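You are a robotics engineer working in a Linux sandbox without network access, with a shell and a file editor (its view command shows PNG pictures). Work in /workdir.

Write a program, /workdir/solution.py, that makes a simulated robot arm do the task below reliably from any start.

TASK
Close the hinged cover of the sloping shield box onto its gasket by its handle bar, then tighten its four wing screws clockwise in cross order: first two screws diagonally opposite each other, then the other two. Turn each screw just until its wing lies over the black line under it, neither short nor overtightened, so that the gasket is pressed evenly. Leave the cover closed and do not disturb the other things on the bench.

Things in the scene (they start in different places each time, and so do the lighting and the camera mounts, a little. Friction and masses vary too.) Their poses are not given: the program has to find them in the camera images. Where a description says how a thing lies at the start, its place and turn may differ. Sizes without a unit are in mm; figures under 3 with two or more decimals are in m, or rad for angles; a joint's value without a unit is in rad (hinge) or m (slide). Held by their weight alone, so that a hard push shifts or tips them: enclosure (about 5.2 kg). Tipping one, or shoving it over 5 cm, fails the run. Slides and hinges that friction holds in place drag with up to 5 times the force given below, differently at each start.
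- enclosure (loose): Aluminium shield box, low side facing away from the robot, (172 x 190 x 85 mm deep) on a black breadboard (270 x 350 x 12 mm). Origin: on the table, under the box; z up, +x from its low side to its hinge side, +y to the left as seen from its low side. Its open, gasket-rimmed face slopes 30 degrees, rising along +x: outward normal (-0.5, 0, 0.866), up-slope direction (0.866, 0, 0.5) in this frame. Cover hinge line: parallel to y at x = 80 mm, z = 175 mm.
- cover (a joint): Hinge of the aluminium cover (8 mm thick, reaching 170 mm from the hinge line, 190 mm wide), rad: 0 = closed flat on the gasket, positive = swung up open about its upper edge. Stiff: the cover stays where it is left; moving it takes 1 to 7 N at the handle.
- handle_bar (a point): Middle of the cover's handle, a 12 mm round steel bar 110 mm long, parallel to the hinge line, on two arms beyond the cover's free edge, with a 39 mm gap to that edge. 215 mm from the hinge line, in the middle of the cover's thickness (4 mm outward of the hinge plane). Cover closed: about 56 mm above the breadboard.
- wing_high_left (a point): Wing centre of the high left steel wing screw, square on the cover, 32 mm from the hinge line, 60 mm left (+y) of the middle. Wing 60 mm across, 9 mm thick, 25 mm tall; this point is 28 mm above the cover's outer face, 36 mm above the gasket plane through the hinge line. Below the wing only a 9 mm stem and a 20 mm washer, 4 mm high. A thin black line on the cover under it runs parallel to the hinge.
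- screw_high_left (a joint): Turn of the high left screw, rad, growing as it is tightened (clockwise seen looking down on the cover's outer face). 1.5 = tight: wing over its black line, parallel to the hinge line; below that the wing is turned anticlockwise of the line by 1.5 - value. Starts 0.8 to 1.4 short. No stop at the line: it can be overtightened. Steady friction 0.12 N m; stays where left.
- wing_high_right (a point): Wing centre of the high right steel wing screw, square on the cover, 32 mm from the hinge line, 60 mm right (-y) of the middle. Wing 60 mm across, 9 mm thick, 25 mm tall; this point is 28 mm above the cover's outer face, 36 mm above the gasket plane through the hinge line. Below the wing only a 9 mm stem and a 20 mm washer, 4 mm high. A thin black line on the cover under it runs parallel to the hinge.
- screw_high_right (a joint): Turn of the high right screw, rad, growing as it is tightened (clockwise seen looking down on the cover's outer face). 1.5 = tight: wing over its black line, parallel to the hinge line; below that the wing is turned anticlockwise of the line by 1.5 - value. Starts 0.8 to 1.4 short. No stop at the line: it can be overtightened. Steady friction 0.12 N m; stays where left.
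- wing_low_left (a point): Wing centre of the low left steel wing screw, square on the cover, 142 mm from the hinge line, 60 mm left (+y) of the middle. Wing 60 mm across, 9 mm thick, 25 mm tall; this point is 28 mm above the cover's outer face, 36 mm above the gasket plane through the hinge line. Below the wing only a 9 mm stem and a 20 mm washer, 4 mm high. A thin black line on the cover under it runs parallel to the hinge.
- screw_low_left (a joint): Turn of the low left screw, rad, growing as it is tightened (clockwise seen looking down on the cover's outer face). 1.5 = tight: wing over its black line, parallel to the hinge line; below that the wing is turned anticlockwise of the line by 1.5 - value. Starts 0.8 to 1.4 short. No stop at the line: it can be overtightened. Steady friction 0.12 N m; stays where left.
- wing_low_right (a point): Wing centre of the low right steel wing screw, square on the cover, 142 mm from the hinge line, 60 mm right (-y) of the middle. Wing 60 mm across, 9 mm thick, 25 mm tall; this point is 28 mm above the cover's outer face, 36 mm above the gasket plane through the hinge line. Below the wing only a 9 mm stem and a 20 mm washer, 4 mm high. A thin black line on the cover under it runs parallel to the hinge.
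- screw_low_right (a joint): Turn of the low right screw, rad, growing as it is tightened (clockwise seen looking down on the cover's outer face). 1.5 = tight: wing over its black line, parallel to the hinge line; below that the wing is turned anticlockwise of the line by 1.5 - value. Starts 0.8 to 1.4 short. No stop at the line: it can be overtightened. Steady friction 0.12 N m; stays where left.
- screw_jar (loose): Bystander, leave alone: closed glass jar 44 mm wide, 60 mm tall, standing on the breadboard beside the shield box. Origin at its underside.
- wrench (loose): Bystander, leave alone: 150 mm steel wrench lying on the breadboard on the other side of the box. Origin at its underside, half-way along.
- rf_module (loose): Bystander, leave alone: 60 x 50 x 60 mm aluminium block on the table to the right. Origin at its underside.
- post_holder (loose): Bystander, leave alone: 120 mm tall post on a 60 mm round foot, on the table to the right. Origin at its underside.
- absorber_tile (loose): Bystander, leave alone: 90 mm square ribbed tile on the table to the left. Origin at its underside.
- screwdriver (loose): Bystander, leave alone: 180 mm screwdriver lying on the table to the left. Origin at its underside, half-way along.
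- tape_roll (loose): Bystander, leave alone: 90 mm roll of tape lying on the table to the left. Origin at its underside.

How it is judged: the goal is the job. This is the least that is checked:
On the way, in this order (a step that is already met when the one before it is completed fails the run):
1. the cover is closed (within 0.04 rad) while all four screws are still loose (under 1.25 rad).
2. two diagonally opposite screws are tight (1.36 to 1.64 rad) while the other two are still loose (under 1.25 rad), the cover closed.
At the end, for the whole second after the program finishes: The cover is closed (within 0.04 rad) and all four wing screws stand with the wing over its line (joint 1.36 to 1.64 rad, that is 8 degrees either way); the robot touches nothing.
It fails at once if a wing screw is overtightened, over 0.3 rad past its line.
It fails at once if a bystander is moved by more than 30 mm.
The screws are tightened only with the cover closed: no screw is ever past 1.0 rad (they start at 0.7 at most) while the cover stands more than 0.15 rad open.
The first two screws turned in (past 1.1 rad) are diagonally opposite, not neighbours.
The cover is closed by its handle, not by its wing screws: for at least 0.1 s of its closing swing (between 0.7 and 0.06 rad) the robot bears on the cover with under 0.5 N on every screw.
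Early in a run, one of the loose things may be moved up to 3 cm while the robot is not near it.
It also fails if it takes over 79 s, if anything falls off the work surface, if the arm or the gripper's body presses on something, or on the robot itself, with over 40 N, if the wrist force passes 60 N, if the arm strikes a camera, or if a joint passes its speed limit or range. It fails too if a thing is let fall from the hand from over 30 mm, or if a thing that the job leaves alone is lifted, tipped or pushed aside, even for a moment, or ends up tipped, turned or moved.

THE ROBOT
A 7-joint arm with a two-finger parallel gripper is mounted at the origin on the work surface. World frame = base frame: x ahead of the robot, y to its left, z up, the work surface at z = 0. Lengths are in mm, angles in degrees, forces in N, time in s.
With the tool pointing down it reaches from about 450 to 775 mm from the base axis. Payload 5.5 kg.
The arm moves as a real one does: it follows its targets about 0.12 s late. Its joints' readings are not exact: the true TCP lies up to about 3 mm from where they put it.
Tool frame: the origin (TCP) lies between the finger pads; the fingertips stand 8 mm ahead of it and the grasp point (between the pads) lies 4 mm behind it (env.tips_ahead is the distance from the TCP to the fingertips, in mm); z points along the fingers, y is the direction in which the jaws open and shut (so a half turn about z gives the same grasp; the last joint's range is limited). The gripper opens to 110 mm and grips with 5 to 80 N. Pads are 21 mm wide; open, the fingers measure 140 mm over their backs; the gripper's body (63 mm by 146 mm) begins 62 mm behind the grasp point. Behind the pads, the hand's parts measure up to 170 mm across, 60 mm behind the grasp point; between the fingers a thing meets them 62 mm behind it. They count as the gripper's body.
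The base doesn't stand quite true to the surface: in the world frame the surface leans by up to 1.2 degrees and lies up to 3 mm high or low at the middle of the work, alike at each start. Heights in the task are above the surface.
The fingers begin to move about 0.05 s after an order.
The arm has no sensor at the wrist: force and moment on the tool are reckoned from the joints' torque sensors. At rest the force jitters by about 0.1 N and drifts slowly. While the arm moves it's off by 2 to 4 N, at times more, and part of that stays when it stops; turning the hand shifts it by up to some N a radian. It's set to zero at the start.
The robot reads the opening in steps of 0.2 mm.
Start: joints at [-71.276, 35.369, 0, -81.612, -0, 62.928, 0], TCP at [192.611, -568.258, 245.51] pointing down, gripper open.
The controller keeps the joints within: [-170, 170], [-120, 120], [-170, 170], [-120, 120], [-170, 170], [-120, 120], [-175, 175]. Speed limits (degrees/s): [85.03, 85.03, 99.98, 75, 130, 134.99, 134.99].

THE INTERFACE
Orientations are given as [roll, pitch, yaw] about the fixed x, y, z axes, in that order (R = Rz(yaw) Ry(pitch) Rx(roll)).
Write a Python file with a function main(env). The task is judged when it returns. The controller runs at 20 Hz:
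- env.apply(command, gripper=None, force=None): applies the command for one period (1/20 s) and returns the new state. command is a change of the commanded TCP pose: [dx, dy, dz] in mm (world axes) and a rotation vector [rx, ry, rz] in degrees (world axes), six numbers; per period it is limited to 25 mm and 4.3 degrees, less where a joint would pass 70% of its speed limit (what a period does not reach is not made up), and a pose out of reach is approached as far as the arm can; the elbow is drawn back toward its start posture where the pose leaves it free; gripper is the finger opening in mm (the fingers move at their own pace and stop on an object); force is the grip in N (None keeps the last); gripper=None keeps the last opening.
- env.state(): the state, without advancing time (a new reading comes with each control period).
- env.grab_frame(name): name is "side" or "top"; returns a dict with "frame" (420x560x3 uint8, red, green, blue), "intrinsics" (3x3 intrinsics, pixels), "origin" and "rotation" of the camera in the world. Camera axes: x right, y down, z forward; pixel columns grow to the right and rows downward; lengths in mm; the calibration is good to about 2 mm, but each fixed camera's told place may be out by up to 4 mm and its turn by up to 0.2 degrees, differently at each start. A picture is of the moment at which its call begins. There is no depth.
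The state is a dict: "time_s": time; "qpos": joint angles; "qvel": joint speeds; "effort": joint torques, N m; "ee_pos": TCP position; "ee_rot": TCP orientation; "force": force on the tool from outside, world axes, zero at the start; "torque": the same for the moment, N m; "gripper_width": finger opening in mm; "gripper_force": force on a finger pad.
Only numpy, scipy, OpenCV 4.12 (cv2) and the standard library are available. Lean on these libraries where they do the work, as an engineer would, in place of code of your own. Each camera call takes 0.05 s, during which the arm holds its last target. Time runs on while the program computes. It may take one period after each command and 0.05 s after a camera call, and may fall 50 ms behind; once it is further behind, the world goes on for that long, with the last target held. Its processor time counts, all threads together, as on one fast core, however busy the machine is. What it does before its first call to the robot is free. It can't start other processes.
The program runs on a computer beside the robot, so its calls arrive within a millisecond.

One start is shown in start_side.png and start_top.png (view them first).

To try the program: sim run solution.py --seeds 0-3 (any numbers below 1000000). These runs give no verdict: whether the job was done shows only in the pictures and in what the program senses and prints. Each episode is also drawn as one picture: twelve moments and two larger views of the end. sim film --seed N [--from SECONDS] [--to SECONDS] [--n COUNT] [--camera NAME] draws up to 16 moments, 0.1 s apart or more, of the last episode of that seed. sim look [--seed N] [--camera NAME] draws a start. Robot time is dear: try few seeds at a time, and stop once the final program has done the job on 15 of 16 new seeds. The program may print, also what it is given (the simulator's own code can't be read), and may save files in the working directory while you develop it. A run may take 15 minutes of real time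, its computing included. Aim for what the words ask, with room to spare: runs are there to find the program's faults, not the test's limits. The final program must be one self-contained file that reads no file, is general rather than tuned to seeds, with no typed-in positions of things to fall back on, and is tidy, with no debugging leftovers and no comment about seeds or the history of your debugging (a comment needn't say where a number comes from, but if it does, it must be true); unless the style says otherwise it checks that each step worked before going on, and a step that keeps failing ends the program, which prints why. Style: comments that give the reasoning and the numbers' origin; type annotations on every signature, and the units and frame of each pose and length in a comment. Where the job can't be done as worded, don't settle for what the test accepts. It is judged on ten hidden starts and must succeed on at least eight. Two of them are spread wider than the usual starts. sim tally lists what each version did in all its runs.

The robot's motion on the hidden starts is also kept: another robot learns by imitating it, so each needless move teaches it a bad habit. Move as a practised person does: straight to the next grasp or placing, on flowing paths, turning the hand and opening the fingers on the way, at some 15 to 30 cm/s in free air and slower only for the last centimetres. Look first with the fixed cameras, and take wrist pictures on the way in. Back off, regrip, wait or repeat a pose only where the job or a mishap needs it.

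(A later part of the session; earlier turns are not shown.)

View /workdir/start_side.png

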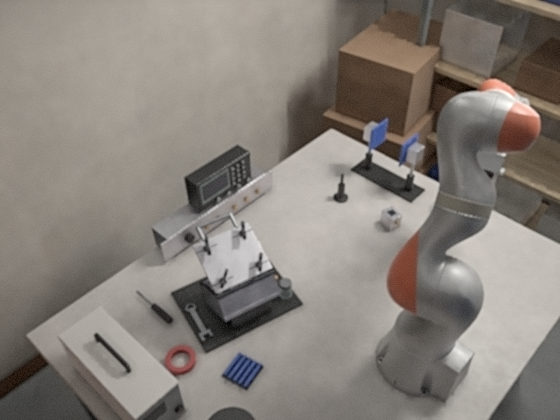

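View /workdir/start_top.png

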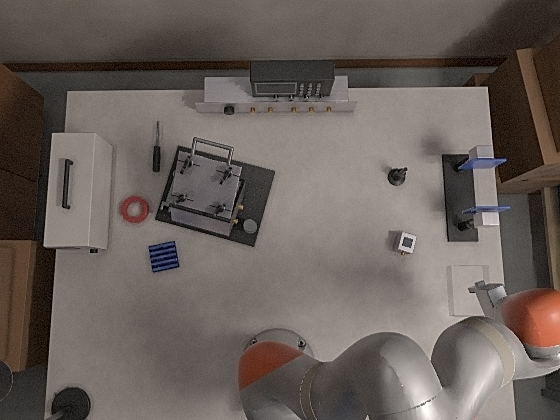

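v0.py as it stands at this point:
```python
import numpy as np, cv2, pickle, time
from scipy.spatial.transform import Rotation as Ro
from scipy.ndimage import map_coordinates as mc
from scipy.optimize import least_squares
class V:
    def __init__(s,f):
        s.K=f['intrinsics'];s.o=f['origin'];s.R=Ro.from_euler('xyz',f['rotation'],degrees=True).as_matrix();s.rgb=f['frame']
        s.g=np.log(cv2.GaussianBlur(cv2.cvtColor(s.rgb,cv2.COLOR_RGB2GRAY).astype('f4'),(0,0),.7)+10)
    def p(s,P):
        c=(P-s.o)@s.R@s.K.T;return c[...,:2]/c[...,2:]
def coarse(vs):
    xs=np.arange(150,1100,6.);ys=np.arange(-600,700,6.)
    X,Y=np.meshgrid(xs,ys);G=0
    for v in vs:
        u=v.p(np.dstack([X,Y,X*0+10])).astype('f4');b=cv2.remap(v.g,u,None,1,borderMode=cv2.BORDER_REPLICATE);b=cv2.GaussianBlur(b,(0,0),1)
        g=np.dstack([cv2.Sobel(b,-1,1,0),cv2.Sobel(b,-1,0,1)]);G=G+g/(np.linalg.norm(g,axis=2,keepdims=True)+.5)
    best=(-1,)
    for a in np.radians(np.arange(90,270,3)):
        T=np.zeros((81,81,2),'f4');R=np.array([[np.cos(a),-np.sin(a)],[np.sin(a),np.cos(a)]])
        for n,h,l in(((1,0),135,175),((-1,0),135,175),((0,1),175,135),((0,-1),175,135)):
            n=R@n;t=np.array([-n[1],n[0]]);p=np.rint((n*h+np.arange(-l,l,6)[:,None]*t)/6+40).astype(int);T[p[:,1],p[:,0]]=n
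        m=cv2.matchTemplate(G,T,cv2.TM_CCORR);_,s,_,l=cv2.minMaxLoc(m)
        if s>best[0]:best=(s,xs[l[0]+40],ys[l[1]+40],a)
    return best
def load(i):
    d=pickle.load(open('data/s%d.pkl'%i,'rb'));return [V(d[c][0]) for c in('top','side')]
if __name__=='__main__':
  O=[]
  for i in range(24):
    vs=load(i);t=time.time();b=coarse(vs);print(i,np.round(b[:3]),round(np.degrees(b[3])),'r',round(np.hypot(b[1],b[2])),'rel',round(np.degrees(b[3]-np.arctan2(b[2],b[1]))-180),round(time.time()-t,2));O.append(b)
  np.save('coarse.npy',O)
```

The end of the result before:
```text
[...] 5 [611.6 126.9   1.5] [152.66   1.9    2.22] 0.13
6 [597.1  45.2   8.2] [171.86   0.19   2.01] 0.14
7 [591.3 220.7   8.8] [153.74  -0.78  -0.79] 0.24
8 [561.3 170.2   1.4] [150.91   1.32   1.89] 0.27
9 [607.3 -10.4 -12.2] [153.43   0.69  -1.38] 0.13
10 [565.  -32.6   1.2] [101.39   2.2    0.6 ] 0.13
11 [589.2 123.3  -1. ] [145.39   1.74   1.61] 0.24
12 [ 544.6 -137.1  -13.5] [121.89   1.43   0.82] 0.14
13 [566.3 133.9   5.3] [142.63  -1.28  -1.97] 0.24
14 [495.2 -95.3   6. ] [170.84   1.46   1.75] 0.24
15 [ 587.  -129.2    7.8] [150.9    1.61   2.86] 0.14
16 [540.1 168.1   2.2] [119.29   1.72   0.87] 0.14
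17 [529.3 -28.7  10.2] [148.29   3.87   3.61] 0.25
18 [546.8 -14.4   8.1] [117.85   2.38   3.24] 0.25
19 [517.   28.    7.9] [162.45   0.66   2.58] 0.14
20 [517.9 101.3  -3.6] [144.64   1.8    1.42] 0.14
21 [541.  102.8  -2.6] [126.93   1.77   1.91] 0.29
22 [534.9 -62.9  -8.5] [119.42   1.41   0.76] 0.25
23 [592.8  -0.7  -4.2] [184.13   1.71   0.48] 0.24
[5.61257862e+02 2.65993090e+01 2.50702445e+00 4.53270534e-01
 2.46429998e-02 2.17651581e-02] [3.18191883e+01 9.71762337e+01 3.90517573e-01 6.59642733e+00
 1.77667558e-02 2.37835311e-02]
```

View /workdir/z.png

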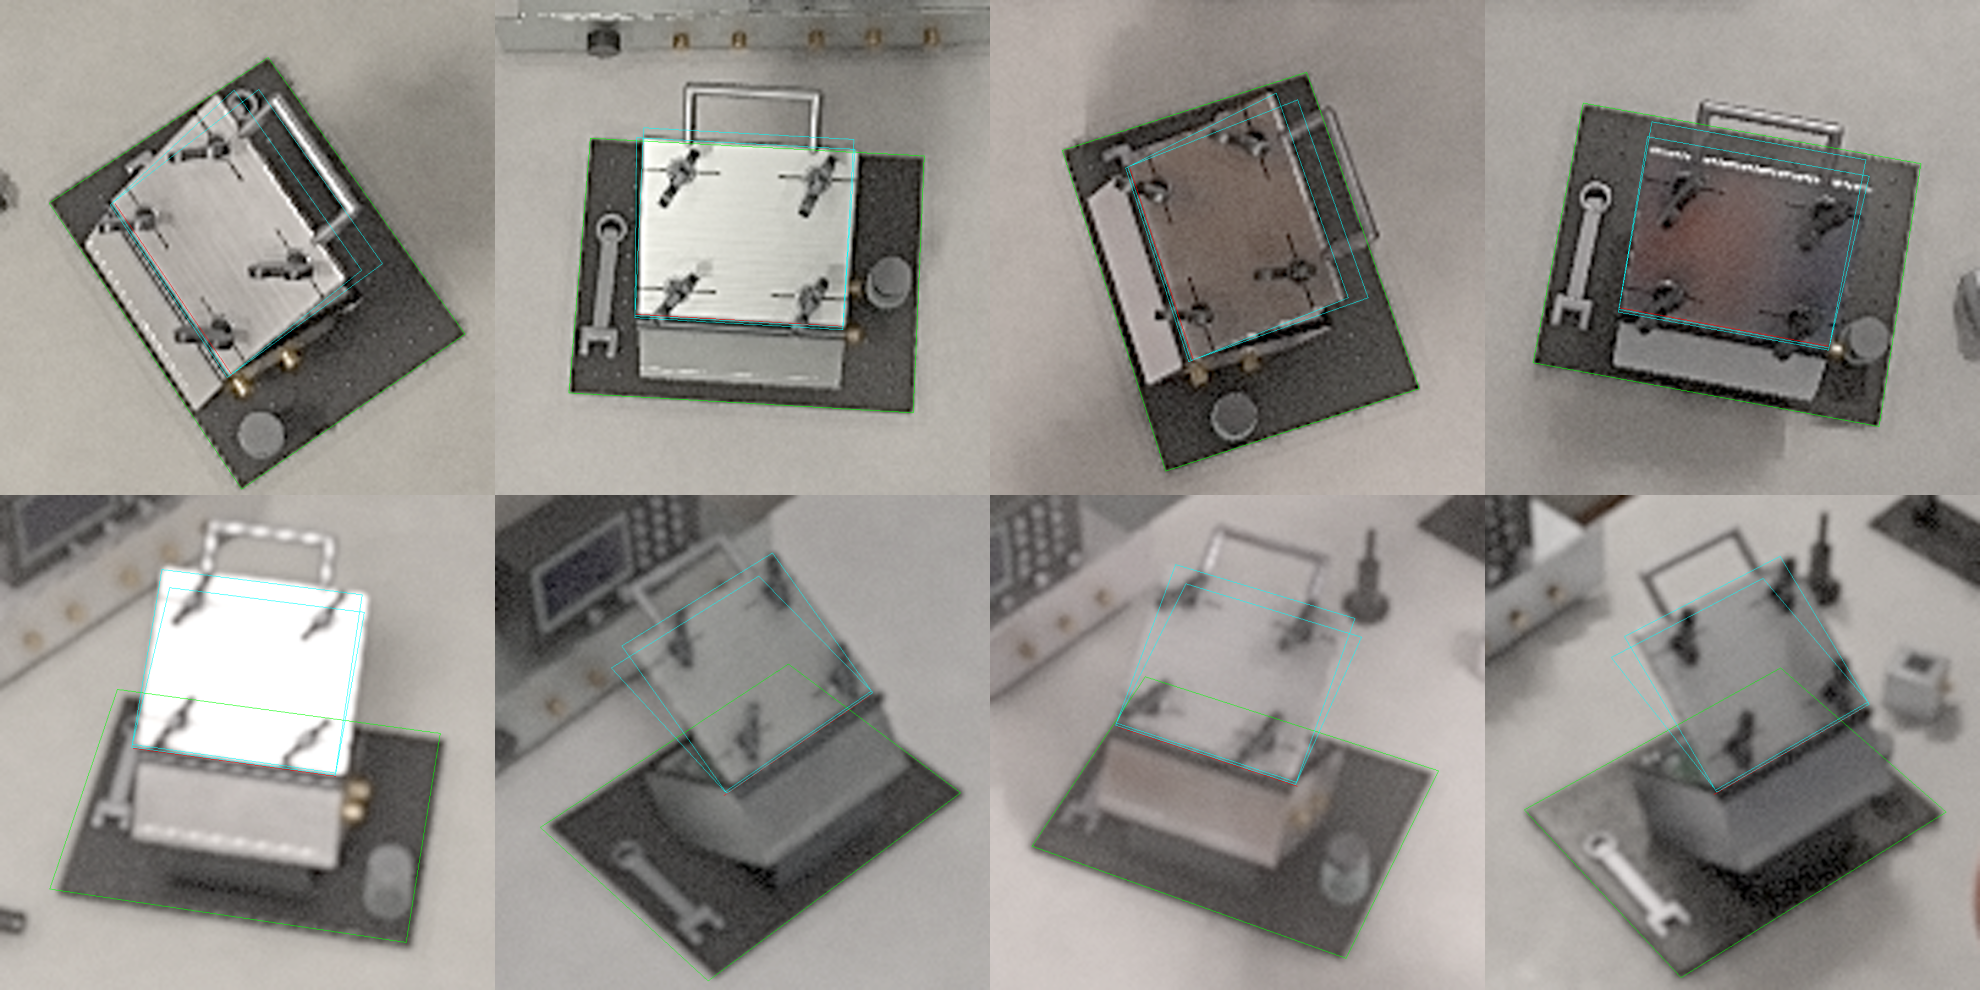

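```bash
cd /workdir; cat > part_vision.py <<'E'
"""Close the shield box's cover by its handle, then tighten its four wing screws crosswise.

The two fixed cameras place the box to some 5 mm. The rest is done by feel: the jaws shut
softly while the hand gives way to the side force, and where it ends up corrects the model.

Units: mm, N, s and rad, unless a name or comment says degrees. Frames:
  world  the robot's base frame;
  box    the task's enclosure frame (origin on the table, +x toward the hinge, z up);
  cover  origin mid-hinge, x up the slope, y along the hinge, z out of the outer face;
  tool   origin at the TCP, z along the fingers, y across the jaws.
"""
from __future__ import annotations

from dataclasses import dataclass, field, replace
from typing import Any, Callable

import cv2
import numpy as np
from scipy.interpolate import BPoly
from scipy.optimize import least_squares
from scipy.spatial.transform import Rotation

Array = np.ndarray
X, Y, Z = np.eye(3)

# The enclosure, from the task's description (mm, rad).
BOARD_HALF = (135.0, 175.0)               # breadboard, along box x and y
BOARD_TOP = 12.0                          # box z
HINGE = np.array([80.0, 0.0, 175.0])      # box frame
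SLOPE = np.radians(30.0)
BOX_DEPTH = 85.0
COVER_LENGTH, COVER_HALF, COVER_FACE = 170.0, 95.0, 8.0   # along cover -x, y and z
HANDLE = np.array([-215.0, 0.0, 4.0])     # middle of the bar, cover frame
BAR_HALF, BAR_THICK = 55.0, 12.0
WINGS = {                                 # wing centres, cover frame
    "low left": np.array([-142.0, 60.0, 36.0]),
    "high right": np.array([-32.0, -60.0, 36.0]),
    "high left": np.array([-32.0, 60.0, 36.0]),
    "low right": np.array([-142.0, -60.0, 36.0]),
}
WING_THICK = 9.0
TIGHT = 1.5                               # screw turn with the wing over its line


class StepFailed(Exception):
    """A step did not work; the message says which and why."""


def turn(axis: Array, angle: float) -> Rotation:
    """Rotation by `angle` (rad) about the unit vector `axis`."""
    return Rotation.from_rotvec(axis * angle)


def unit(v: Array) -> Array:
    """`v` scaled to length 1 along its last axis."""
    return v / np.maximum(np.linalg.norm(v, axis=-1, keepdims=True), 1e-9)


@dataclass
class Box:
    """What is known of the enclosure."""

    origin: Array        # mm, world frame
    angles: Array        # rad, about world z, x, y in turn: its yaw, then the table's lean
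    opening: float = 0.0  # rad, the cover's hinge
    # Pixels by which each camera's picture lies off its told calibration.
    bias: Array = field(default_factory=lambda: np.zeros((2, 2)))

    @property
    def rotation(self) -> Rotation:
        """Box frame to world frame."""
        return Rotation.from_euler("zxy", self.angles)

    @property
    def cover_rotation(self) -> Rotation:
        """Cover frame to world frame."""
        return self.rotation * turn(Y, self.opening - SLOPE)

    def on_box(self, points: Array) -> Array:
        """Points (mm) from the box frame to the world frame."""
        return points @ self.rotation.as_matrix().T + self.origin

    def on_cover(self, points: Array) -> Array:
        """Points (mm) from the cover frame to the world frame."""
        return points @ self.cover_rotation.as_matrix().T + self.on_box(HINGE)


def wing_direction(screw_turn: float | Array) -> Array:
    """Long axis of a wing in the cover frame; it is anticlockwise of y until tight."""
    short = TIGHT - np.asarray(screw_turn)
    return np.stack([-np.sin(short), np.cos(short), np.zeros_like(short)], axis=-1)


# ---------------------------------------------------------------- seeing

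CAMERAS = ("top", "side")
STEP_PX = 0.25          # spacing of the samples across an edge
MIN_CONTRAST = 0.04     # log brightness; below it a peak is taken for noise


class View:
    """One picture, as log brightness so that contrast does not depend on the lighting."""

    def __init__(self, env: Any, index: int) -> None:
        shot = env.grab_frame(CAMERAS[index])
        self.index = index
        self.origin = np.asarray(shot["origin"])    # mm, world frame
        rotation = Rotation.from_euler("xyz", shot["rotation"], degrees=True).as_matrix()
        self.projection = rotation @ np.asarray(shot["intrinsics"]).T
        grey = cv2.cvtColor(shot["frame"], cv2.COLOR_RGB2GRAY).astype(np.float32)
        self.image = np.log(cv2.GaussianBlur(grey, (0, 0), 0.6) + 20.0)

    def project(self, points: Array, box: Box | None = None) -> Array:
        """Pixels of world points (mm), with the camera's bias if `box` brings one."""
        rays = (points - self.origin) @ self.projection
        return rays[..., :2] / rays[..., 2:] + (box.bias[self.index] if box else 0.0)


def sample(image: Array, pixels: Array) -> Array:
    """Values of `image` at sub-pixel places (column, row on the last axis)."""
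    grid = pixels.reshape(len(pixels), -1, 2).astype(np.float32)
    values = cv2.remap(image, grid, None, cv2.INTER_CUBIC, borderMode=cv2.BORDER_REPLICATE)
    return values.reshape(pixels.shape[:-1])


def rectangle(x0: float, x1: float, half_y: float, z: float) -> Array:
    """Corners (mm, the caller's frame) of a level rectangle, anticlockwise from above."""
    return np.array([[x0, -half_y, z], [x1, -half_y, z], [x1, half_y, z], [x0, half_y, z]])


def pieces(corners: Array, count: int) -> Array:
    """An outline cut into `count` segments a side, clear of its corners: (n, 2 ends, 3)."""
    cuts = np.linspace(0.04, 0.96, count + 1)
    ends = np.stack([cuts[:-1], cuts[1:]], axis=1)[..., None]
    return np.concatenate([a + ends * (b - a) for a, b in zip(corners, np.roll(corners, -1, 0))])


BOARD_CORNERS = rectangle(-BOARD_HALF[0], BOARD_HALF[0], BOARD_HALF[1], BOARD_TOP)  # box frame
COVER_CORNERS = rectangle(-COVER_LENGTH, 0.0, COVER_HALF, COVER_FACE)             # cover frame
# Straight features that swing with the cover, by their look (mm, cover frame). The black
# lines are taken from 14 to 34 mm either side of each screw, clear of its washer.
COVER_FEATURES = {
    "edge": pieces(COVER_CORNERS, 3),
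    "line": np.array([[[x, y + side * s, COVER_FACE] for s in (14.0, 34.0)]
                      for x, y, _ in WINGS.values() for side in (-1, 1)]),
    "bar": np.array([[HANDLE + Y * y, HANDLE + Y * (y + 30.0)] for y in (-45.0, -15.0, 15.0)]
                    + [[HANDLE + [x, side * BAR_HALF, 0.0] for x in (10.0, 38.0)]
                       for side in (-1, 1)]),
}


def board_outline(view: View, box: Box) -> Array:
    """Segments (mm, box frame) where the view sees the board meet the table."""
    segments = pieces(BOARD_CORNERS, 8)
    world = box.on_box(segments)
    outward = np.cross(world[:, 1] - world[:, 0], Z)
    # A side that faces the camera is black too, so there the outline is its foot.
    segments[np.sum((view.origin - world[:, 0]) * outward, axis=1) > 0, :, 2] = 0.0
    rim = np.vstack([COVER_CORNERS, COVER_CORNERS - Z * (BOX_DEPTH + COVER_FACE)])
    solid = np.vstack([replace(box, opening=0.0).on_cover(rim), box.on_cover(COVER_CORNERS)])
    hull = cv2.convexHull(view.project(solid, box).astype(np.float32))
    middles = view.project(box.on_box(segments.mean(axis=1)), box)
    return segments[[cv2.pointPolygonTest(hull, tuple(m), True) < -4.0 for m in middles]]


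def search_across(view: View, box: Box, segments: Array, look: str,
                  reach: float) -> tuple[Array, Array, Array]:
    """Look for a feature within `reach` pixels either side of each world segment (mm).

    Returns, for each, the pixel found, the picture's normal to it, and its contrast.
    """
    ends = view.project(segments, box)
    along = ends[:, 1] - ends[:, 0]
    normal = unit(along[:, ::-1] * [-1.0, 1.0])     # outward for an anticlockwise outline
    offsets = np.arange(-reach, reach + STEP_PX / 2, STEP_PX)
    margin = round(3.0 / STEP_PX)                   # room for the filters below
    across = np.arange(-margin, len(offsets) + margin) * STEP_PX - reach
    spine = ends[:, :1] + np.linspace(0.0, 1.0, 8)[:, None] * along[:, None]
    profile = sample(view.image, spine[:, :, None] + across[:, None] * normal[:, None, None])
    profile = profile.mean(axis=1)

    def at(pixels: float) -> Array:
        first = margin + round(pixels / STEP_PX)
        return profile[:, first:first + len(offsets)]

    if look == "board":     # dark inside, light outside
        response = at(1.0) - at(-1.0)
    elif look == "edge":    # bare metal may be lighter or darker than what is behind it
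        response = abs(at(0.75) - at(-0.75))
    elif look == "line":    # darker than both sides
        response = np.minimum(at(1.75), at(-1.75)) - at(0.0)
    else:                   # the 12 mm bar is 4 to 5 pixels wide: a step on both sides
        response = np.sqrt(abs((at(3.0) - at(1.25)) * (at(-3.0) - at(-1.25))))
    found = ends.mean(axis=1) + offsets[response.argmax(axis=1), None] * normal
    return found, normal, response.max(axis=1)


def find_board(views: list[View]) -> Box:
    """Match the board's outline, at every yaw, to both pictures laid flat on the table."""
    cell = 6.0                                      # mm, about two pixels
    xs, ys = np.arange(50.0, 1100.0, cell), np.arange(-700.0, 700.0, cell)  # world frame
    plane = np.dstack([*np.meshgrid(xs, ys), np.full((len(ys), len(xs)), BOARD_TOP)])
    edges = np.zeros((len(ys), len(xs), 2), np.float32)
    for view in views:
        flat = cv2.GaussianBlur(sample(view.image, view.project(plane)), (0, 0), 1.0)
        slope = np.dstack([cv2.Sobel(flat, -1, 1, 0), cv2.Sobel(flat, -1, 0, 1)])
        # Saturated, so that a long faint edge counts for more than a short glaring one.
        edges += slope / (np.linalg.norm(slope, axis=2, keepdims=True) + 0.4)
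    segments = pieces(BOARD_CORNERS, 60)
    outward = unit(np.cross(segments[:, 1] - segments[:, 0], Z))
    half = int(np.hypot(*BOARD_HALF) / cell) + 1
    matches = []
    for yaw in np.radians(np.arange(0.0, 180.0, 3.0)):
        cells = np.rint(turn(Z, yaw).apply(segments[:, 0]) / cell).astype(int) + half
        template = np.zeros((2 * half + 1, 2 * half + 1, 2), np.float32)
        template[cells[:, 1], cells[:, 0]] = turn(Z, yaw).apply(outward)[:, :2]
        _, score, _, (i, j) = cv2.minMaxLoc(cv2.matchTemplate(edges, template, cv2.TM_CCORR))
        matches.append((score / np.linalg.norm(template, axis=2).sum(),
                        xs[i + half], ys[j + half], yaw))
    _, x, y, yaw = max(matches)
    return Box(np.array([x, y, 0.0]), np.array([yaw, 0.0, 0.0]))


def fit_box(views: list[View], box: Box, reach: float, with_cover: bool) -> Box:
    """One round of fitting the model to the features within `reach` pixels of it."""
    matches = []
    for view in views:
        features = {"board": board_outline(view, box), **(COVER_FEATURES if with_cover else {})}
        for look, segments in features.items():
            world = box.on_box(segments) if look == "board" else box.on_cover(segments)
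            found, normal, contrast = search_across(view, box, world, look, reach)
            seen = contrast > MIN_CONTRAST
            matches.append((view, look, segments[seen].mean(axis=1), found[seen], normal[seen]))

    def unpack(p: Array) -> Box:
        return Box(p[:3], p[3:6], p[6], p[7:].reshape(2, 2))

    def residuals(p: Array) -> Array:
        trial = unpack(p)
        misses = []
        for view, look, points, found, normal in matches:
            world = trial.on_box(points) if look == "board" else trial.on_cover(points)
            misses.append(np.sum((view.project(world, trial) - found) * normal, axis=1))
        # A miss of half a pixel counts as one sigma; far ones are damped (Cauchy loss).
        miss = np.concatenate(misses) / 0.5
        # Priors from the stated tolerances: table height 3 mm and lean 1.2 degrees, camera
        # place 4 mm and turn 0.2 degrees, which is about a pixel as a sigma.
        return np.concatenate([np.sign(miss) * np.sqrt(np.log1p(miss ** 2)), [p[2] / 2.0],
                               p[4:6] / 0.008, [(p[6] - box.opening) / 0.2], p[7:] / 1.1])

    start = np.concatenate([box.origin, box.angles, [box.opening], box.bias.ravel()])
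    return unpack(least_squares(residuals, start, method="lm", x_scale="jac", ftol=1e-4).x)


def cover_evidence(views: list[View], box: Box) -> float:
    """How well the pictures show the cover where `box` has it, from 0 to 1."""
    contrasts = [search_across(view, box, box.on_cover(segments), look, 1.0)[2]
                 for view in views for look, segments in COVER_FEATURES.items()]
    return float(np.mean([np.clip(c / 0.15, 0.0, 1.0).mean() for c in contrasts]))


def find_box(views: list[View]) -> Box:
    """Pose of the enclosure and opening of its cover."""
    box = find_board(views)
    for reach in (5.0, 2.0):
        box = fit_box(views, box, reach, with_cover=False)
    # The board looks the same after half a turn; the cover tells the two apart.
    trials = [replace(box, angles=box.angles + [flip, 0.0, 0.0], opening=opening)
              for flip in (0.0, np.pi) for opening in np.arange(0.0, 1.8, 0.025)]
    box = max(trials, key=lambda trial: cover_evidence(views, trial))
    for reach in (2.5, 1.5):
        box = fit_box(views, box, reach, with_cover=True)
    return box


def find_screw_turns(views: list[View], box: Box, turns: Array) -> dict[str, float]:
    """For each screw, that of `turns` (rad) at which its wing covers the darkest pixels."""
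    # Points in the wing's mid-plane, out toward its tips, where a turn shows most.
    spans, heights = np.meshgrid([-27, -22, -17, -12, 12, 17, 22, 27], [-9, -3, 3, 9, 12])
    blades = spans.reshape(-1, 1) * wing_direction(turns)[:, None] + heights.reshape(-1, 1) * Z
    # The black-hat keeps dark things as narrow as a wing and drops the broad shading.
    kernel = cv2.getStructuringElement(cv2.MORPH_ELLIPSE, (11, 11))
    darks = [cv2.morphologyEx(view.image, cv2.MORPH_BLACKHAT, kernel) for view in views]
    found = {}
    for name, centre in WINGS.items():
        world = box.on_cover(centre + blades)
        darkness = sum(sample(dark, view.project(world, box)).mean(axis=1)
                       for view, dark in zip(views, darks))
        found[name] = float(turns[darkness.argmax()])
    return found
E
cat > vt.py <<'E'
import sys,pickle,time,importlib
S=importlib.import_module(sys.argv[1]); globals().update({k:v for k,v in vars(S).items() if k[0]!='_'})
class E:
    def __init__(s,d,k):s.d=d;s.k=k
    def grab_frame(s,n):return s.d[n][s.k]
def draw(fr,v,b,tu,k=5,h=60):
    c=v.project(b.on_cover(np.array([-110,0,0.])),b).astype(int)-h
    im=cv2.resize(fr[c[1]:c[1]+2*h,c[0]:c[0]+2*h,::-1],None,fx=k,fy=k,interpolation=2);im=(255*(im/255)**.7).astype('u1')
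    def L(P,col):cv2.polylines(im,[((v.project(P,b)-c+.5)*k).astype('i4')],False,col)
    for s in board_outline(v,b):L(b.on_box(s),(0,255,0))
    for f in COVER_FEATURES.values():
        for s in f:L(b.on_cover(s),(0,255,255))
    for n,t in tu.items():L(b.on_cover(WINGS[n]+Z*12.5+np.outer([-30,30],wing_direction(t))),(0,0,255))
    return im
if __name__=='__main__':
  ims=[];A=[]
  for i in range(24):
    d=pickle.load(open('data/s%d.pkl'%i,'rb'));H=[]
    for k in (1,0):
        t=time.process_time();vs=[View(E(d,k),j) for j in(0,1)];b=find_box(vs);tu=find_screw_turns(vs,b,np.arange(-.3,1.2,.02));t=time.process_time()-t;H.append((b.on_cover(HANDLE),np.array(list(tu.values()))))
    print(i,b.origin.round(1),np.degrees(b.angles).round(2),round(b.opening,3),b.bias.ravel().round(1),H[1][1].round(2),'ev %.2f t %.2f'%(cover_evidence(vs,b),t),'rep',np.linalg.norm(H[0][0]-H[1][0]).round(1),abs(H[0][1]-H[1][1]).max().round(2))
    A.append([*b.origin,*np.degrees(b.angles),*b.bias.ravel()])
    ims.append(np.hstack([draw(d[c][0]['frame'],v,b,tu,4,55) for c,v in zip(CAMERAS,vs)]))
  print(np.mean(A,0).round(2),np.std(A,0).round(2))
  for p in range(3):cv2.imwrite('z%d.png'%p,np.vstack([np.hstack(ims[i:i+2]) for i in range(p*8,p*8+8,2)]))
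E
OMP_NUM_THREADS=1 OPENBLAS_NUM_THREADS=1 python3 vt.py part_vision
```

View /workdir/z2.png

```text
0 [535.9  52.2  -2.1] [124.03  -0.41  -0.3 ] 1.243 [-1.  -0.1  0.9  0.6] [0.56 0.34 0.38 0.44] ev 0.85 t 0.44 rep 0.4 0.34
1 [612.7  14.1  -2. ] [175.3    0.41  -1.3 ] 0.999 [-2.5  0.8  0.4 -1.4] [0.36 0.6  0.4  0.44] ev 0.88 t 0.46 rep 0.8 0.02
2 [562.4  -9.2  -1.5] [ 1.7228e+02  1.5000e-01 -1.0300e+00] 0.902 [-1.3  0.7 -0.2 -0.8] [0.2  0.4  0.38 0.52] ev 0.81 t 0.44 rep 0.9 0.0
3 [590.1 -75.3  -3.4] [127.79  -0.61  -0.69] 1.125 [-0.8  1.6 -0.6 -0.4] [0.08 0.2  0.54 0.26] ev 0.81 t 0.45 rep 1.0 0.0
4 [548.5 -72.1  -2.8] [108.57  -1.05  -0.18] 1.11 [-0.3  1.5 -0.5 -0. ] [0.14 0.58 0.26 0.64] ev 0.80 t 0.46 rep 0.4 0.02
5 [616.2 123.   -2. ] [ 1.5238e+02 -1.5000e-01 -1.0100e+00] 0.966 [-1.1  1.2 -0.5 -0.7] [0.4  0.6  0.3  0.42] ev 0.87 t 0.45 rep 0.8 0.0
6 [604.3  40.7  -1.9] [172.01   0.24  -0.24] 1.38 [-1.3  1.7 -0.6 -0.4] [0.26 0.5  0.54 0.54] ev 0.86 t 0.45 rep 0.7 0.02
7 [594.2 215.8  -1. ] [ 1.5407e+02 -1.5000e-01 -1.1200e+00] 1.253 [-2.   0.3  0.4 -0.6] [0.34 0.38 0.32 0.2 ] ev 0.86 t 0.48 rep 0.7 0.02
8 [563.5 166.4  -1. ] [150.97  -0.23  -0.91] 1.007 [-0.6  1.2 -1.1 -0.5] [0.58 0.1  0.64 0.56] ev 0.88 t 0.47 rep 0.9 0.0
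9 [605.  -11.3  -3.3] [ 1.5328e+02 -3.0000e-02 -6.5000e-01] 1.182 [-0.1  0.1 -0.3  1.3] [0.72 0.62 0.8  0.12] ev 0.79 t 0.44 rep 0.6 0.04
10 [572.5 -34.5  -1.6] [ 1.0132e+02 -8.5000e-01  6.0000e-02] 0.924 [-0.5  2.1 -0.7 -1.3] [0.16 0.14 0.72 0.64] ev 0.80 t 0.44 rep 0.8 0.0
11 [592.3 120.3  -2.1] [ 1.4535e+02 -1.1000e-01 -7.5000e-01] 1.03 [-0.9  1.2 -0.5 -0.2] [0.16 0.48 0.24 0.56] ev 0.79 t 0.43 rep 1.0 0.02
12 [ 543.8 -137.6   -3.7] [121.77  -0.7   -0.32] 1.06 [-0.1  0.7 -0.2  0.7] [0.58 0.48 0.2  0.34] ev 0.80 t 0.44 rep 0.8 0.0
13 [ 5.666e+02  1.303e+02 -2.000e-01] [142.64  -0.37  -0.62] 0.884 [-1.4 -0.2  1.   0. ] [0.08 0.46 0.66 0.64] ev 0.76 t 0.51 rep 1.6 0.0
14 [499.  -99.8  -2.1] [170.88   0.34  -0.85] 1.193 [-1.2  1.1 -0.6 -0.3] [0.56 0.56 0.34 0.36] ev 0.83 t 0.46 rep 1.0 0.02
15 [ 594.7 -133.3   -1.6] [ 1.5098e+02 -1.3000e-01 -1.0100e+00] 1.161 [-0.8  1.9 -1.4 -1.1] [0.6  0.58 0.1  0.14] ev 0.83 t 0.52 rep 1.2 0.0
16 [5.411e+02 1.654e+02 1.000e-01] [118.96  -0.9   -0.12] 1.113 [-1.   0.   1.1 -0.2] [0.28 0.46 0.16 0.34] ev 0.87 t 0.41 rep 0.4 0.04
17 [537.3 -35.1  -1.8] [147.87  -0.16  -0.88] 0.948 [-2.3  1.9 -0.1 -2.4] [0.46 0.36 0.36 0.54] ev 0.86 t 0.50 rep 1.5 0.0
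18 [552.1 -19.3  -1.2] [117.81  -0.58  -0.53] 0.998 [-1.4  1.6  0.  -1.8] [0.4  0.52 0.52 0.28] ev 0.82 t 0.46 rep 1.4 0.04
19 [520.8  24.9  -0.6] [ 1.6272e+02  3.0000e-02 -9.8000e-01] 1.042 [-0.8  1.1 -0.7 -1.2] [0.76 0.2  0.22 0.54] ev 0.83 t 0.51 rep 1.2 0.02
20 [520.6  98.4  -2. ] [ 1.4446e+02 -4.0000e-02 -1.0200e+00] 1.308 [-0.8  1.1 -0.3  0.1] [0.44 0.5  0.48 0.42] ev 0.86 t 0.45 rep 0.3 0.0
21 [5.466e+02 1.036e+02 5.000e-01] [127.09  -0.56  -0.98] 1.144 [-1.8 -0.6  1.1 -0.3] [0.12 0.38 0.66 0.64] ev 0.76 t 0.50 rep 0.3 0.02
22 [534.3 -62.6  -1.6] [119.15  -0.64  -0.2 ] 1.159 [-0.   0.2 -0.   0.7] [0.18 0.2  0.64 0.52] ev 0.83 t 0.45 rep 0.5 0.02
23 [594.2  -4.1  -2. ] [184.01   0.67  -0.28] 1.156 [-1.   0.4 -0.   0.6] [0.6  0.62 0.74 0.12] ev 0.79 t 0.48 rep 7.1 0.02
[ 5.6452e+02  2.3380e+01 -1.6900e+00  1.4357e+02 -2.4000e-01 -6.6000e-01
 -1.0400e+00  8.9000e-01 -1.3000e-01 -4.0000e-01] [32.08 96.86  1.01 22.41  0.43  0.37  0.63  0.72  0.66  0.85]
```

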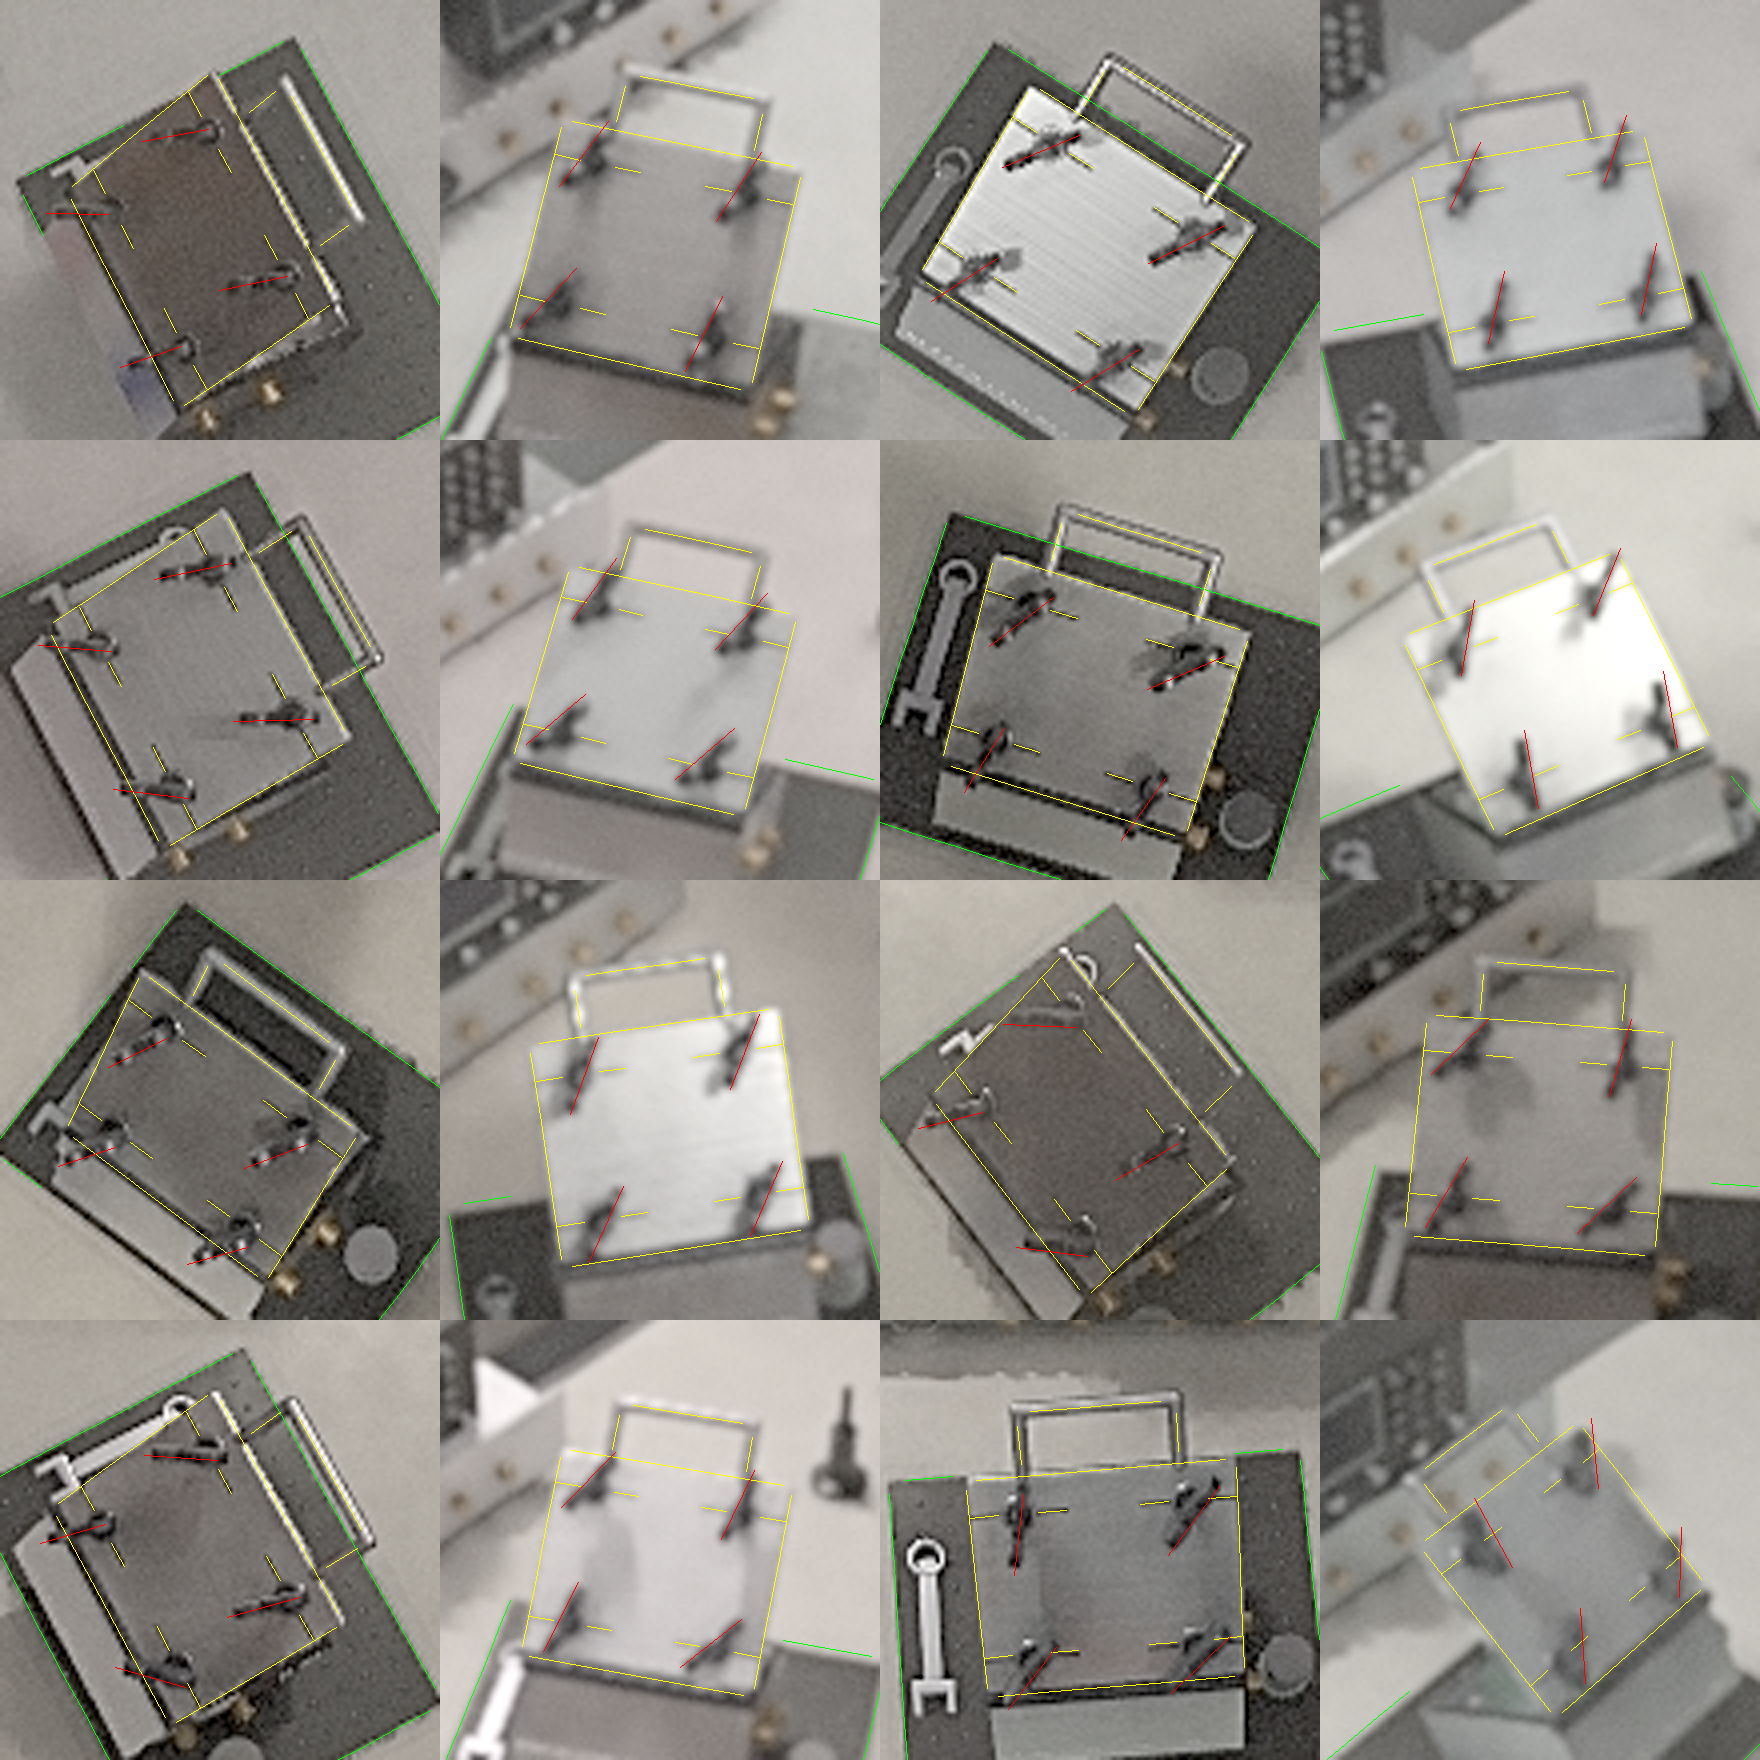

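```bash
cd /workdir; cat > ba.py <<'E'
import sys; sys.argv=['','part_vision']
from vt import *
from scipy.sparse import lil_matrix
D=[]
for i in range(24):
    d=pickle.load(open('data/s%d.pkl'%i,'rb'))
    for c in CAMERAS: d[c][0]['frame']=np.mean([f['frame'] for f in d[c]],0).round().astype('u1')
    vs=[View(E(d,0),j) for j in(0,1)];b=find_box(vs);M=[]
    for v in vs:
        for look,seg in {'board':board_outline(v,b),**COVER_FEATURES}.items():
            w=b.on_box(seg) if look=='board' else b.on_cover(seg);f,n,c=search_across(v,b,w,look,2.);s=c>.06
            M.append((v,look,seg[s].mean(1),f[s],n[s],d[CAMERAS[v.index]][0]['intrinsics']))
    D.append((b,M))
names='bx by bgrow0 bgrow1 hingeedge freeedge half barx army k0 k1 z lx ly du0 dv0 du1 dv1'.split();G=len(names)
def one(g,p,M):
    b=Box(np.array([p[0],p[1],g[11]+g[12]*p[1]-g[13]*(p[0]-560)]),np.array([p[2],g[12],g[13]]),p[3],p[4:].reshape(2,2));R=[]
    for v,look,P,f,n,K in M:
        P=P.copy()
        if look=='board':
            P[:,0]+=(abs(P[:,0])>134.9)*np.sign(P[:,0])*g[2+v.index]+g[0];P[:,1]+=(abs(P[:,1])>174.9)*np.sign(P[:,1])*g[2+v.index]+g[1]
        if look=='edge':P[:,0]+=(P[:,0]>-.1)*g[4]+(P[:,0]<-169.9)*g[5];P[:,1]+=(abs(P[:,1])>94.9)*np.sign(P[:,1])*g[6]
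        if look=='bar':P[:,0]+=(P[:,0]<-214)*g[7];P[:,1]+=(abs(P[:,1])>54)*np.sign(P[:,1])*g[8]
        u=v.project(b.on_box(P) if look=='board' else b.on_cover(P),b);e=(u-K[:2,2]);u=u+e*g[9+v.index]*(e**2).sum(1)[:,None]/K[0,0]**2+g[14+2*v.index:16+2*v.index]
        m=((u-f)*n).sum(1)/.4;R.append(np.sign(m)*np.sqrt(np.log1p(m*m)))
    return np.concatenate(R+[p[4:]/1.1])
x=np.concatenate([np.zeros(G)]+[[*b.origin[:2],b.angles[0],b.opening,*b.bias.ravel()] for b,M in D])
parts=lambda x:[one(x[:G],x[G+8*i:G+8*i+8],M) for i,(b,M) in enumerate(D)]
L=np.cumsum([0]+[len(r) for r in parts(x)]);Sp=lil_matrix((L[-1],len(x)));Sp[:,:G]=1
for i in range(24):Sp[L[i]:L[i+1],G+8*i:G+8*i+8]=1
from scipy.optimize._numdiff import approx_derivative as ad
F=lambda x:np.concatenate(parts(x))
r=least_squares(F,x,jac=lambda x:ad(F,x,sparsity=Sp).toarray(),x_scale='jac',max_nfev=40)
sd=np.sqrt(np.diag(np.linalg.inv(r.jac.T@r.jac)))
for n,a,s in zip(names,r.x,sd):print(n,round(a,4),round(s,4))
print(r.x[G:].reshape(-1,8)[:,4:].std(0))
E
python3 ba.py
```

```text
bx -5.5079 0.2571
by 0.7038 0.2553
bgrow0 -0.4954 0.1924
bgrow1 -2.6606 0.1837
hingeedge -3.4422 0.2187
freeedge -1.9943 0.2184
half 0.6306 0.1442
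barx -0.4859 0.2289
army 0.0327 0.1863
k0 0.0409 0.0252
k1 0.1003 0.0291
z -1.7822 1.9007
lx 0.0105 0.0018
ly 0.0057 0.0017
du0 -2.9175 0.9224
dv0 -0.3566 0.7423
du1 -2.3621 0.7065
dv1 0.8378 0.925
[0.74430759 0.72522239 0.76574902 0.92508454]
```

```bash
cd /workdir; python3 - <<'E'
s=open('part_vision.py').read()
s=s.replace('''BOARD_HALF = (135.0, 175.0)               # breadboard, along box x and y
''','''BOARD_HALF = (135.0, 175.0)               # breadboard, along box x and y
BOARD_MIDDLE = -5.0                       # box x; not in the description, measured in pictures
''')
s=s.replace('''rectangle(-BOARD_HALF[0], BOARD_HALF[0], BOARD_HALF[1], BOARD_TOP)  # box frame''','''rectangle(BOARD_MIDDLE - BOARD_HALF[0], BOARD_MIDDLE + BOARD_HALF[0],
                          BOARD_HALF[1], BOARD_TOP)                               # box frame''')
s=s.replace("half = int(np.hypot(*BOARD_HALF) / cell) + 1","half = int(np.linalg.norm(BOARD_CORNERS, axis=1).max() / cell) + 1")
s=s.replace('''    profile = profile.mean(axis=1)
''','''    # Back to plain brightness, relative to its mean: the log would pull steps to the dark side.
    profile = np.exp(profile).mean(axis=1)
    profile /= profile.mean(axis=1, keepdims=True)
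''')
s=s.replace('"edge": pieces(COVER_CORNERS, 3),','"edge": pieces(np.roll(COVER_CORNERS, 2, axis=0), 3)[:9],    # all but the hinge side')
s=s.replace('''    trials = [replace(box, angles=box.angles + [flip, 0.0, 0.0], opening=opening)
              for flip in (0.0, np.pi) for opening in np.arange(0.0, 1.8, 0.025)]
''','''    flipped = replace(box, origin=box.on_box(2 * BOARD_MIDDLE * X), angles=box.angles + np.pi * X)
    trials = [replace(way, opening=opening)
              for way in (box, flipped) for opening in np.arange(0.0, 1.8, 0.025)]
''')
open('part_vision.py','w').write(s)
s=open('ba.py').read()
s=s.replace("(abs(P[:,0])>134.9)","(abs(P[:,0]+5)>134.9)").replace("R+[p[4:]/1.1]","R+[p[4:]/1.1,g[14:]/1.5]")
open('ba.py','w').write(s)
E
python3 ba.py;OMP_NUM_THREADS=1 OPENBLAS_NUM_THREADS=1 python3 vt.py part_vision
```

```text
0 [531.1  56.7  -0.7] [124.06   0.4    0.29] 1.249 [-0.6 -0.7  0.8  1. ] [0.56 0.4  0.66 0.44] ev 0.85 t 0.42 rep 0.3 0.02
1 [607.3  15.5  -1.4] [ 1.7529e+02  5.4000e-01 -1.2000e-01] 1.014 [-2.2  0.7  0.8 -0.9] [0.36 0.6  0.4  0.44] ev 0.87 t 0.43 rep 1.4 0.0
2 [ 5.569e+02 -7.200e+00  2.000e-01] [1.7213e+02 3.6000e-01 1.0000e-02] 0.895 [-1.   0.5  0.2 -0.2] [0.2  0.4  0.38 0.52] ev 0.82 t 0.43 rep 0.5 0.0
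3 [585.5 -70.4  -1.2] [ 1.2784e+02  3.6000e-01 -4.0000e-02] 1.139 [-0.4  1.2 -1.   0.1] [0.08 0.2  0.52 0.26] ev 0.80 t 0.38 rep 0.2 0.02
4 [545.  -67.8  -1.3] [108.54   0.19   0.27] 1.137 [-0.1  1.  -0.9  0.6] [0.14 0.58 0.28 0.64] ev 0.77 t 0.41 rep 0.5 0.02
5 [611.1 126.2  -0.7] [1.5249e+02 5.7000e-01 1.2000e-01] 0.991 [-0.8  1.1 -0.5 -0.1] [0.4  0.6  0.3  0.42] ev 0.85 t 0.43 rep 0.3 0.0
6 [5.962e+02 4.450e+01 5.000e-01] [ 1.7205e+02  3.2000e-01 -9.0000e-02] 1.323 [-0.4  0.9 -0.6 -0.8] [0.3  0.52 0.54 0.54] ev 0.85 t 0.44 rep 0.3 0.02
7 [587.9 219.2   0.7] [1.5417e+02 4.7000e-01 1.4000e-01] 1.271 [-1.4 -0.2  0.6 -0.2] [0.32 0.36 0.32 0.2 ] ev 0.84 t 0.44 rep 0.3 0.02
8 [5.584e+02 1.693e+02 3.000e-01] [150.97   0.53   0.21] 1.039 [-0.2  1.  -1.1  0. ] [0.58 0.1  0.62 0.56] ev 0.87 t 0.41 rep 0.2 0.0
9 [599.5  -8.   -1.8] [ 1.5324e+02  3.3000e-01 -1.0000e-01] 1.166 [ 0.2 -0.2 -0.3  1.8] [0.7  0.62 0.7  0.14] ev 0.76 t 0.43 rep 0.1 0.04
10 [569.9 -29.9  -0.7] [101.44   0.53   0.28] 0.95 [-0.5  1.7 -1.2 -0.7] [0.18 0.14 0.72 0.64] ev 0.79 t 0.42 rep 1.5 0.02
11 [5.858e+02 1.248e+02 3.000e-01] [145.41   0.76   0.3 ] 1.043 [-0.3  0.6 -0.7  0. ] [0.18 0.48 0.24 0.56] ev 0.78 t 0.42 rep 0.4 0.02
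12 [ 540.4 -132.6   -1.9] [121.84   0.27   0.2 ] 1.077 [ 0.1  0.4 -0.4  1.2] [0.58 0.52 0.18 0.34] ev 0.80 t 0.45 rep 0.7 0.02
13 [5.627e+02 1.338e+02 4.000e-01] [142.61   0.4    0.26] 0.914 [-1.2 -0.3  0.7  0.9] [0.08 0.46 0.66 0.64] ev 0.74 t 0.43 rep 0.2 0.0
14 [494.7 -98.7  -1. ] [1.7083e+02 5.3000e-01 2.0000e-02] 1.179 [-1.1  1.2 -0.4 -0.1] [0.58 0.56 0.34 0.36] ev 0.82 t 0.41 rep 0.8 0.04
15 [ 5.883e+02 -1.292e+02  3.000e-01] [ 1.5112e+02  4.5000e-01 -3.0000e-02] 1.163 [-0.4  1.4 -1.4 -0.8] [0.6  0.6  0.14 0.14] ev 0.78 t 0.42 rep 0.3 0.02
16 [538.  169.9   0.9] [118.98   0.42   0.42] 1.135 [-0.8 -0.2  0.8  0.3] [0.28 0.46 0.16 0.34] ev 0.85 t 0.42 rep 0.6 0.04
17 [532.6 -31.5  -0. ] [1.4781e+02 5.3000e-01 1.1000e-01] 0.979 [-1.9  1.7 -0.3 -1.6] [0.46 0.36 0.36 0.54] ev 0.83 t 0.47 rep 0.9 0.0
18 [ 5.485e+02 -1.510e+01 -1.000e-01] [117.78   0.65   0.18] 1.027 [-1.4  1.2 -0.2 -1. ] [0.4  0.52 0.52 0.28] ev 0.81 t 0.45 rep 0.1 0.0
19 [516.1  27.6   1.3] [162.63   0.41  -0.  ] 1.056 [-0.4  1.  -0.6 -0.7] [0.76 0.2  0.2  0.54] ev 0.82 t 0.44 rep 1.2 0.02
20 [515.3 102.5  -0.6] [ 1.4451e+02  6.3000e-01 -5.0000e-02] 1.321 [-0.2  0.7 -0.5  0.5] [0.44 0.48 0.46 0.42] ev 0.85 t 0.46 rep 0.1 0.02
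21 [5.434e+02 1.067e+02 1.000e-01] [127.04   0.32  -0.14] 1.16 [-1.8 -0.7  1.2  0.6] [0.14 0.36 0.66 0.66] ev 0.76 t 0.42 rep 0.6 0.02
22 [ 5.308e+02 -5.800e+01  3.000e-01] [119.44   0.24   0.42] 1.132 [-0.  -0.  -0.1  0.9] [0.14 0.18 0.64 0.5 ] ev 0.83 t 0.46 rep 3.6 0.06
23 [ 5.87e+02 -2.90e+00 -3.00e-01] [1.8388e+02 6.9000e-01 6.0000e-02] 1.087 [-0.6 -0.  -0.1  0.7] [0.62 0.62 0.74 0.12] ev 0.78 t 0.44 rep 0.4 0.02
[ 5.5969e+02  2.6890e+01 -2.6000e-01  1.4359e+02  4.6000e-01  1.1000e-01
 -7.2000e-01  5.9000e-01 -2.1000e-01  7.0000e-02] [31.35 96.8   0.85 22.37  0.14  0.16  0.64  0.71  0.7   0.81]
Traceback (most recent call last):
  File "/workdir/ba.py", line 33, in <module>
    sd=np.sqrt(np.diag(np.linalg.inv(r.jac.T@r.jac)))
                       ~~~~~~~~~~~~~^^^^^^^^^^^^^^^
numpy.linalg.LinAlgError: Singular matrix
```

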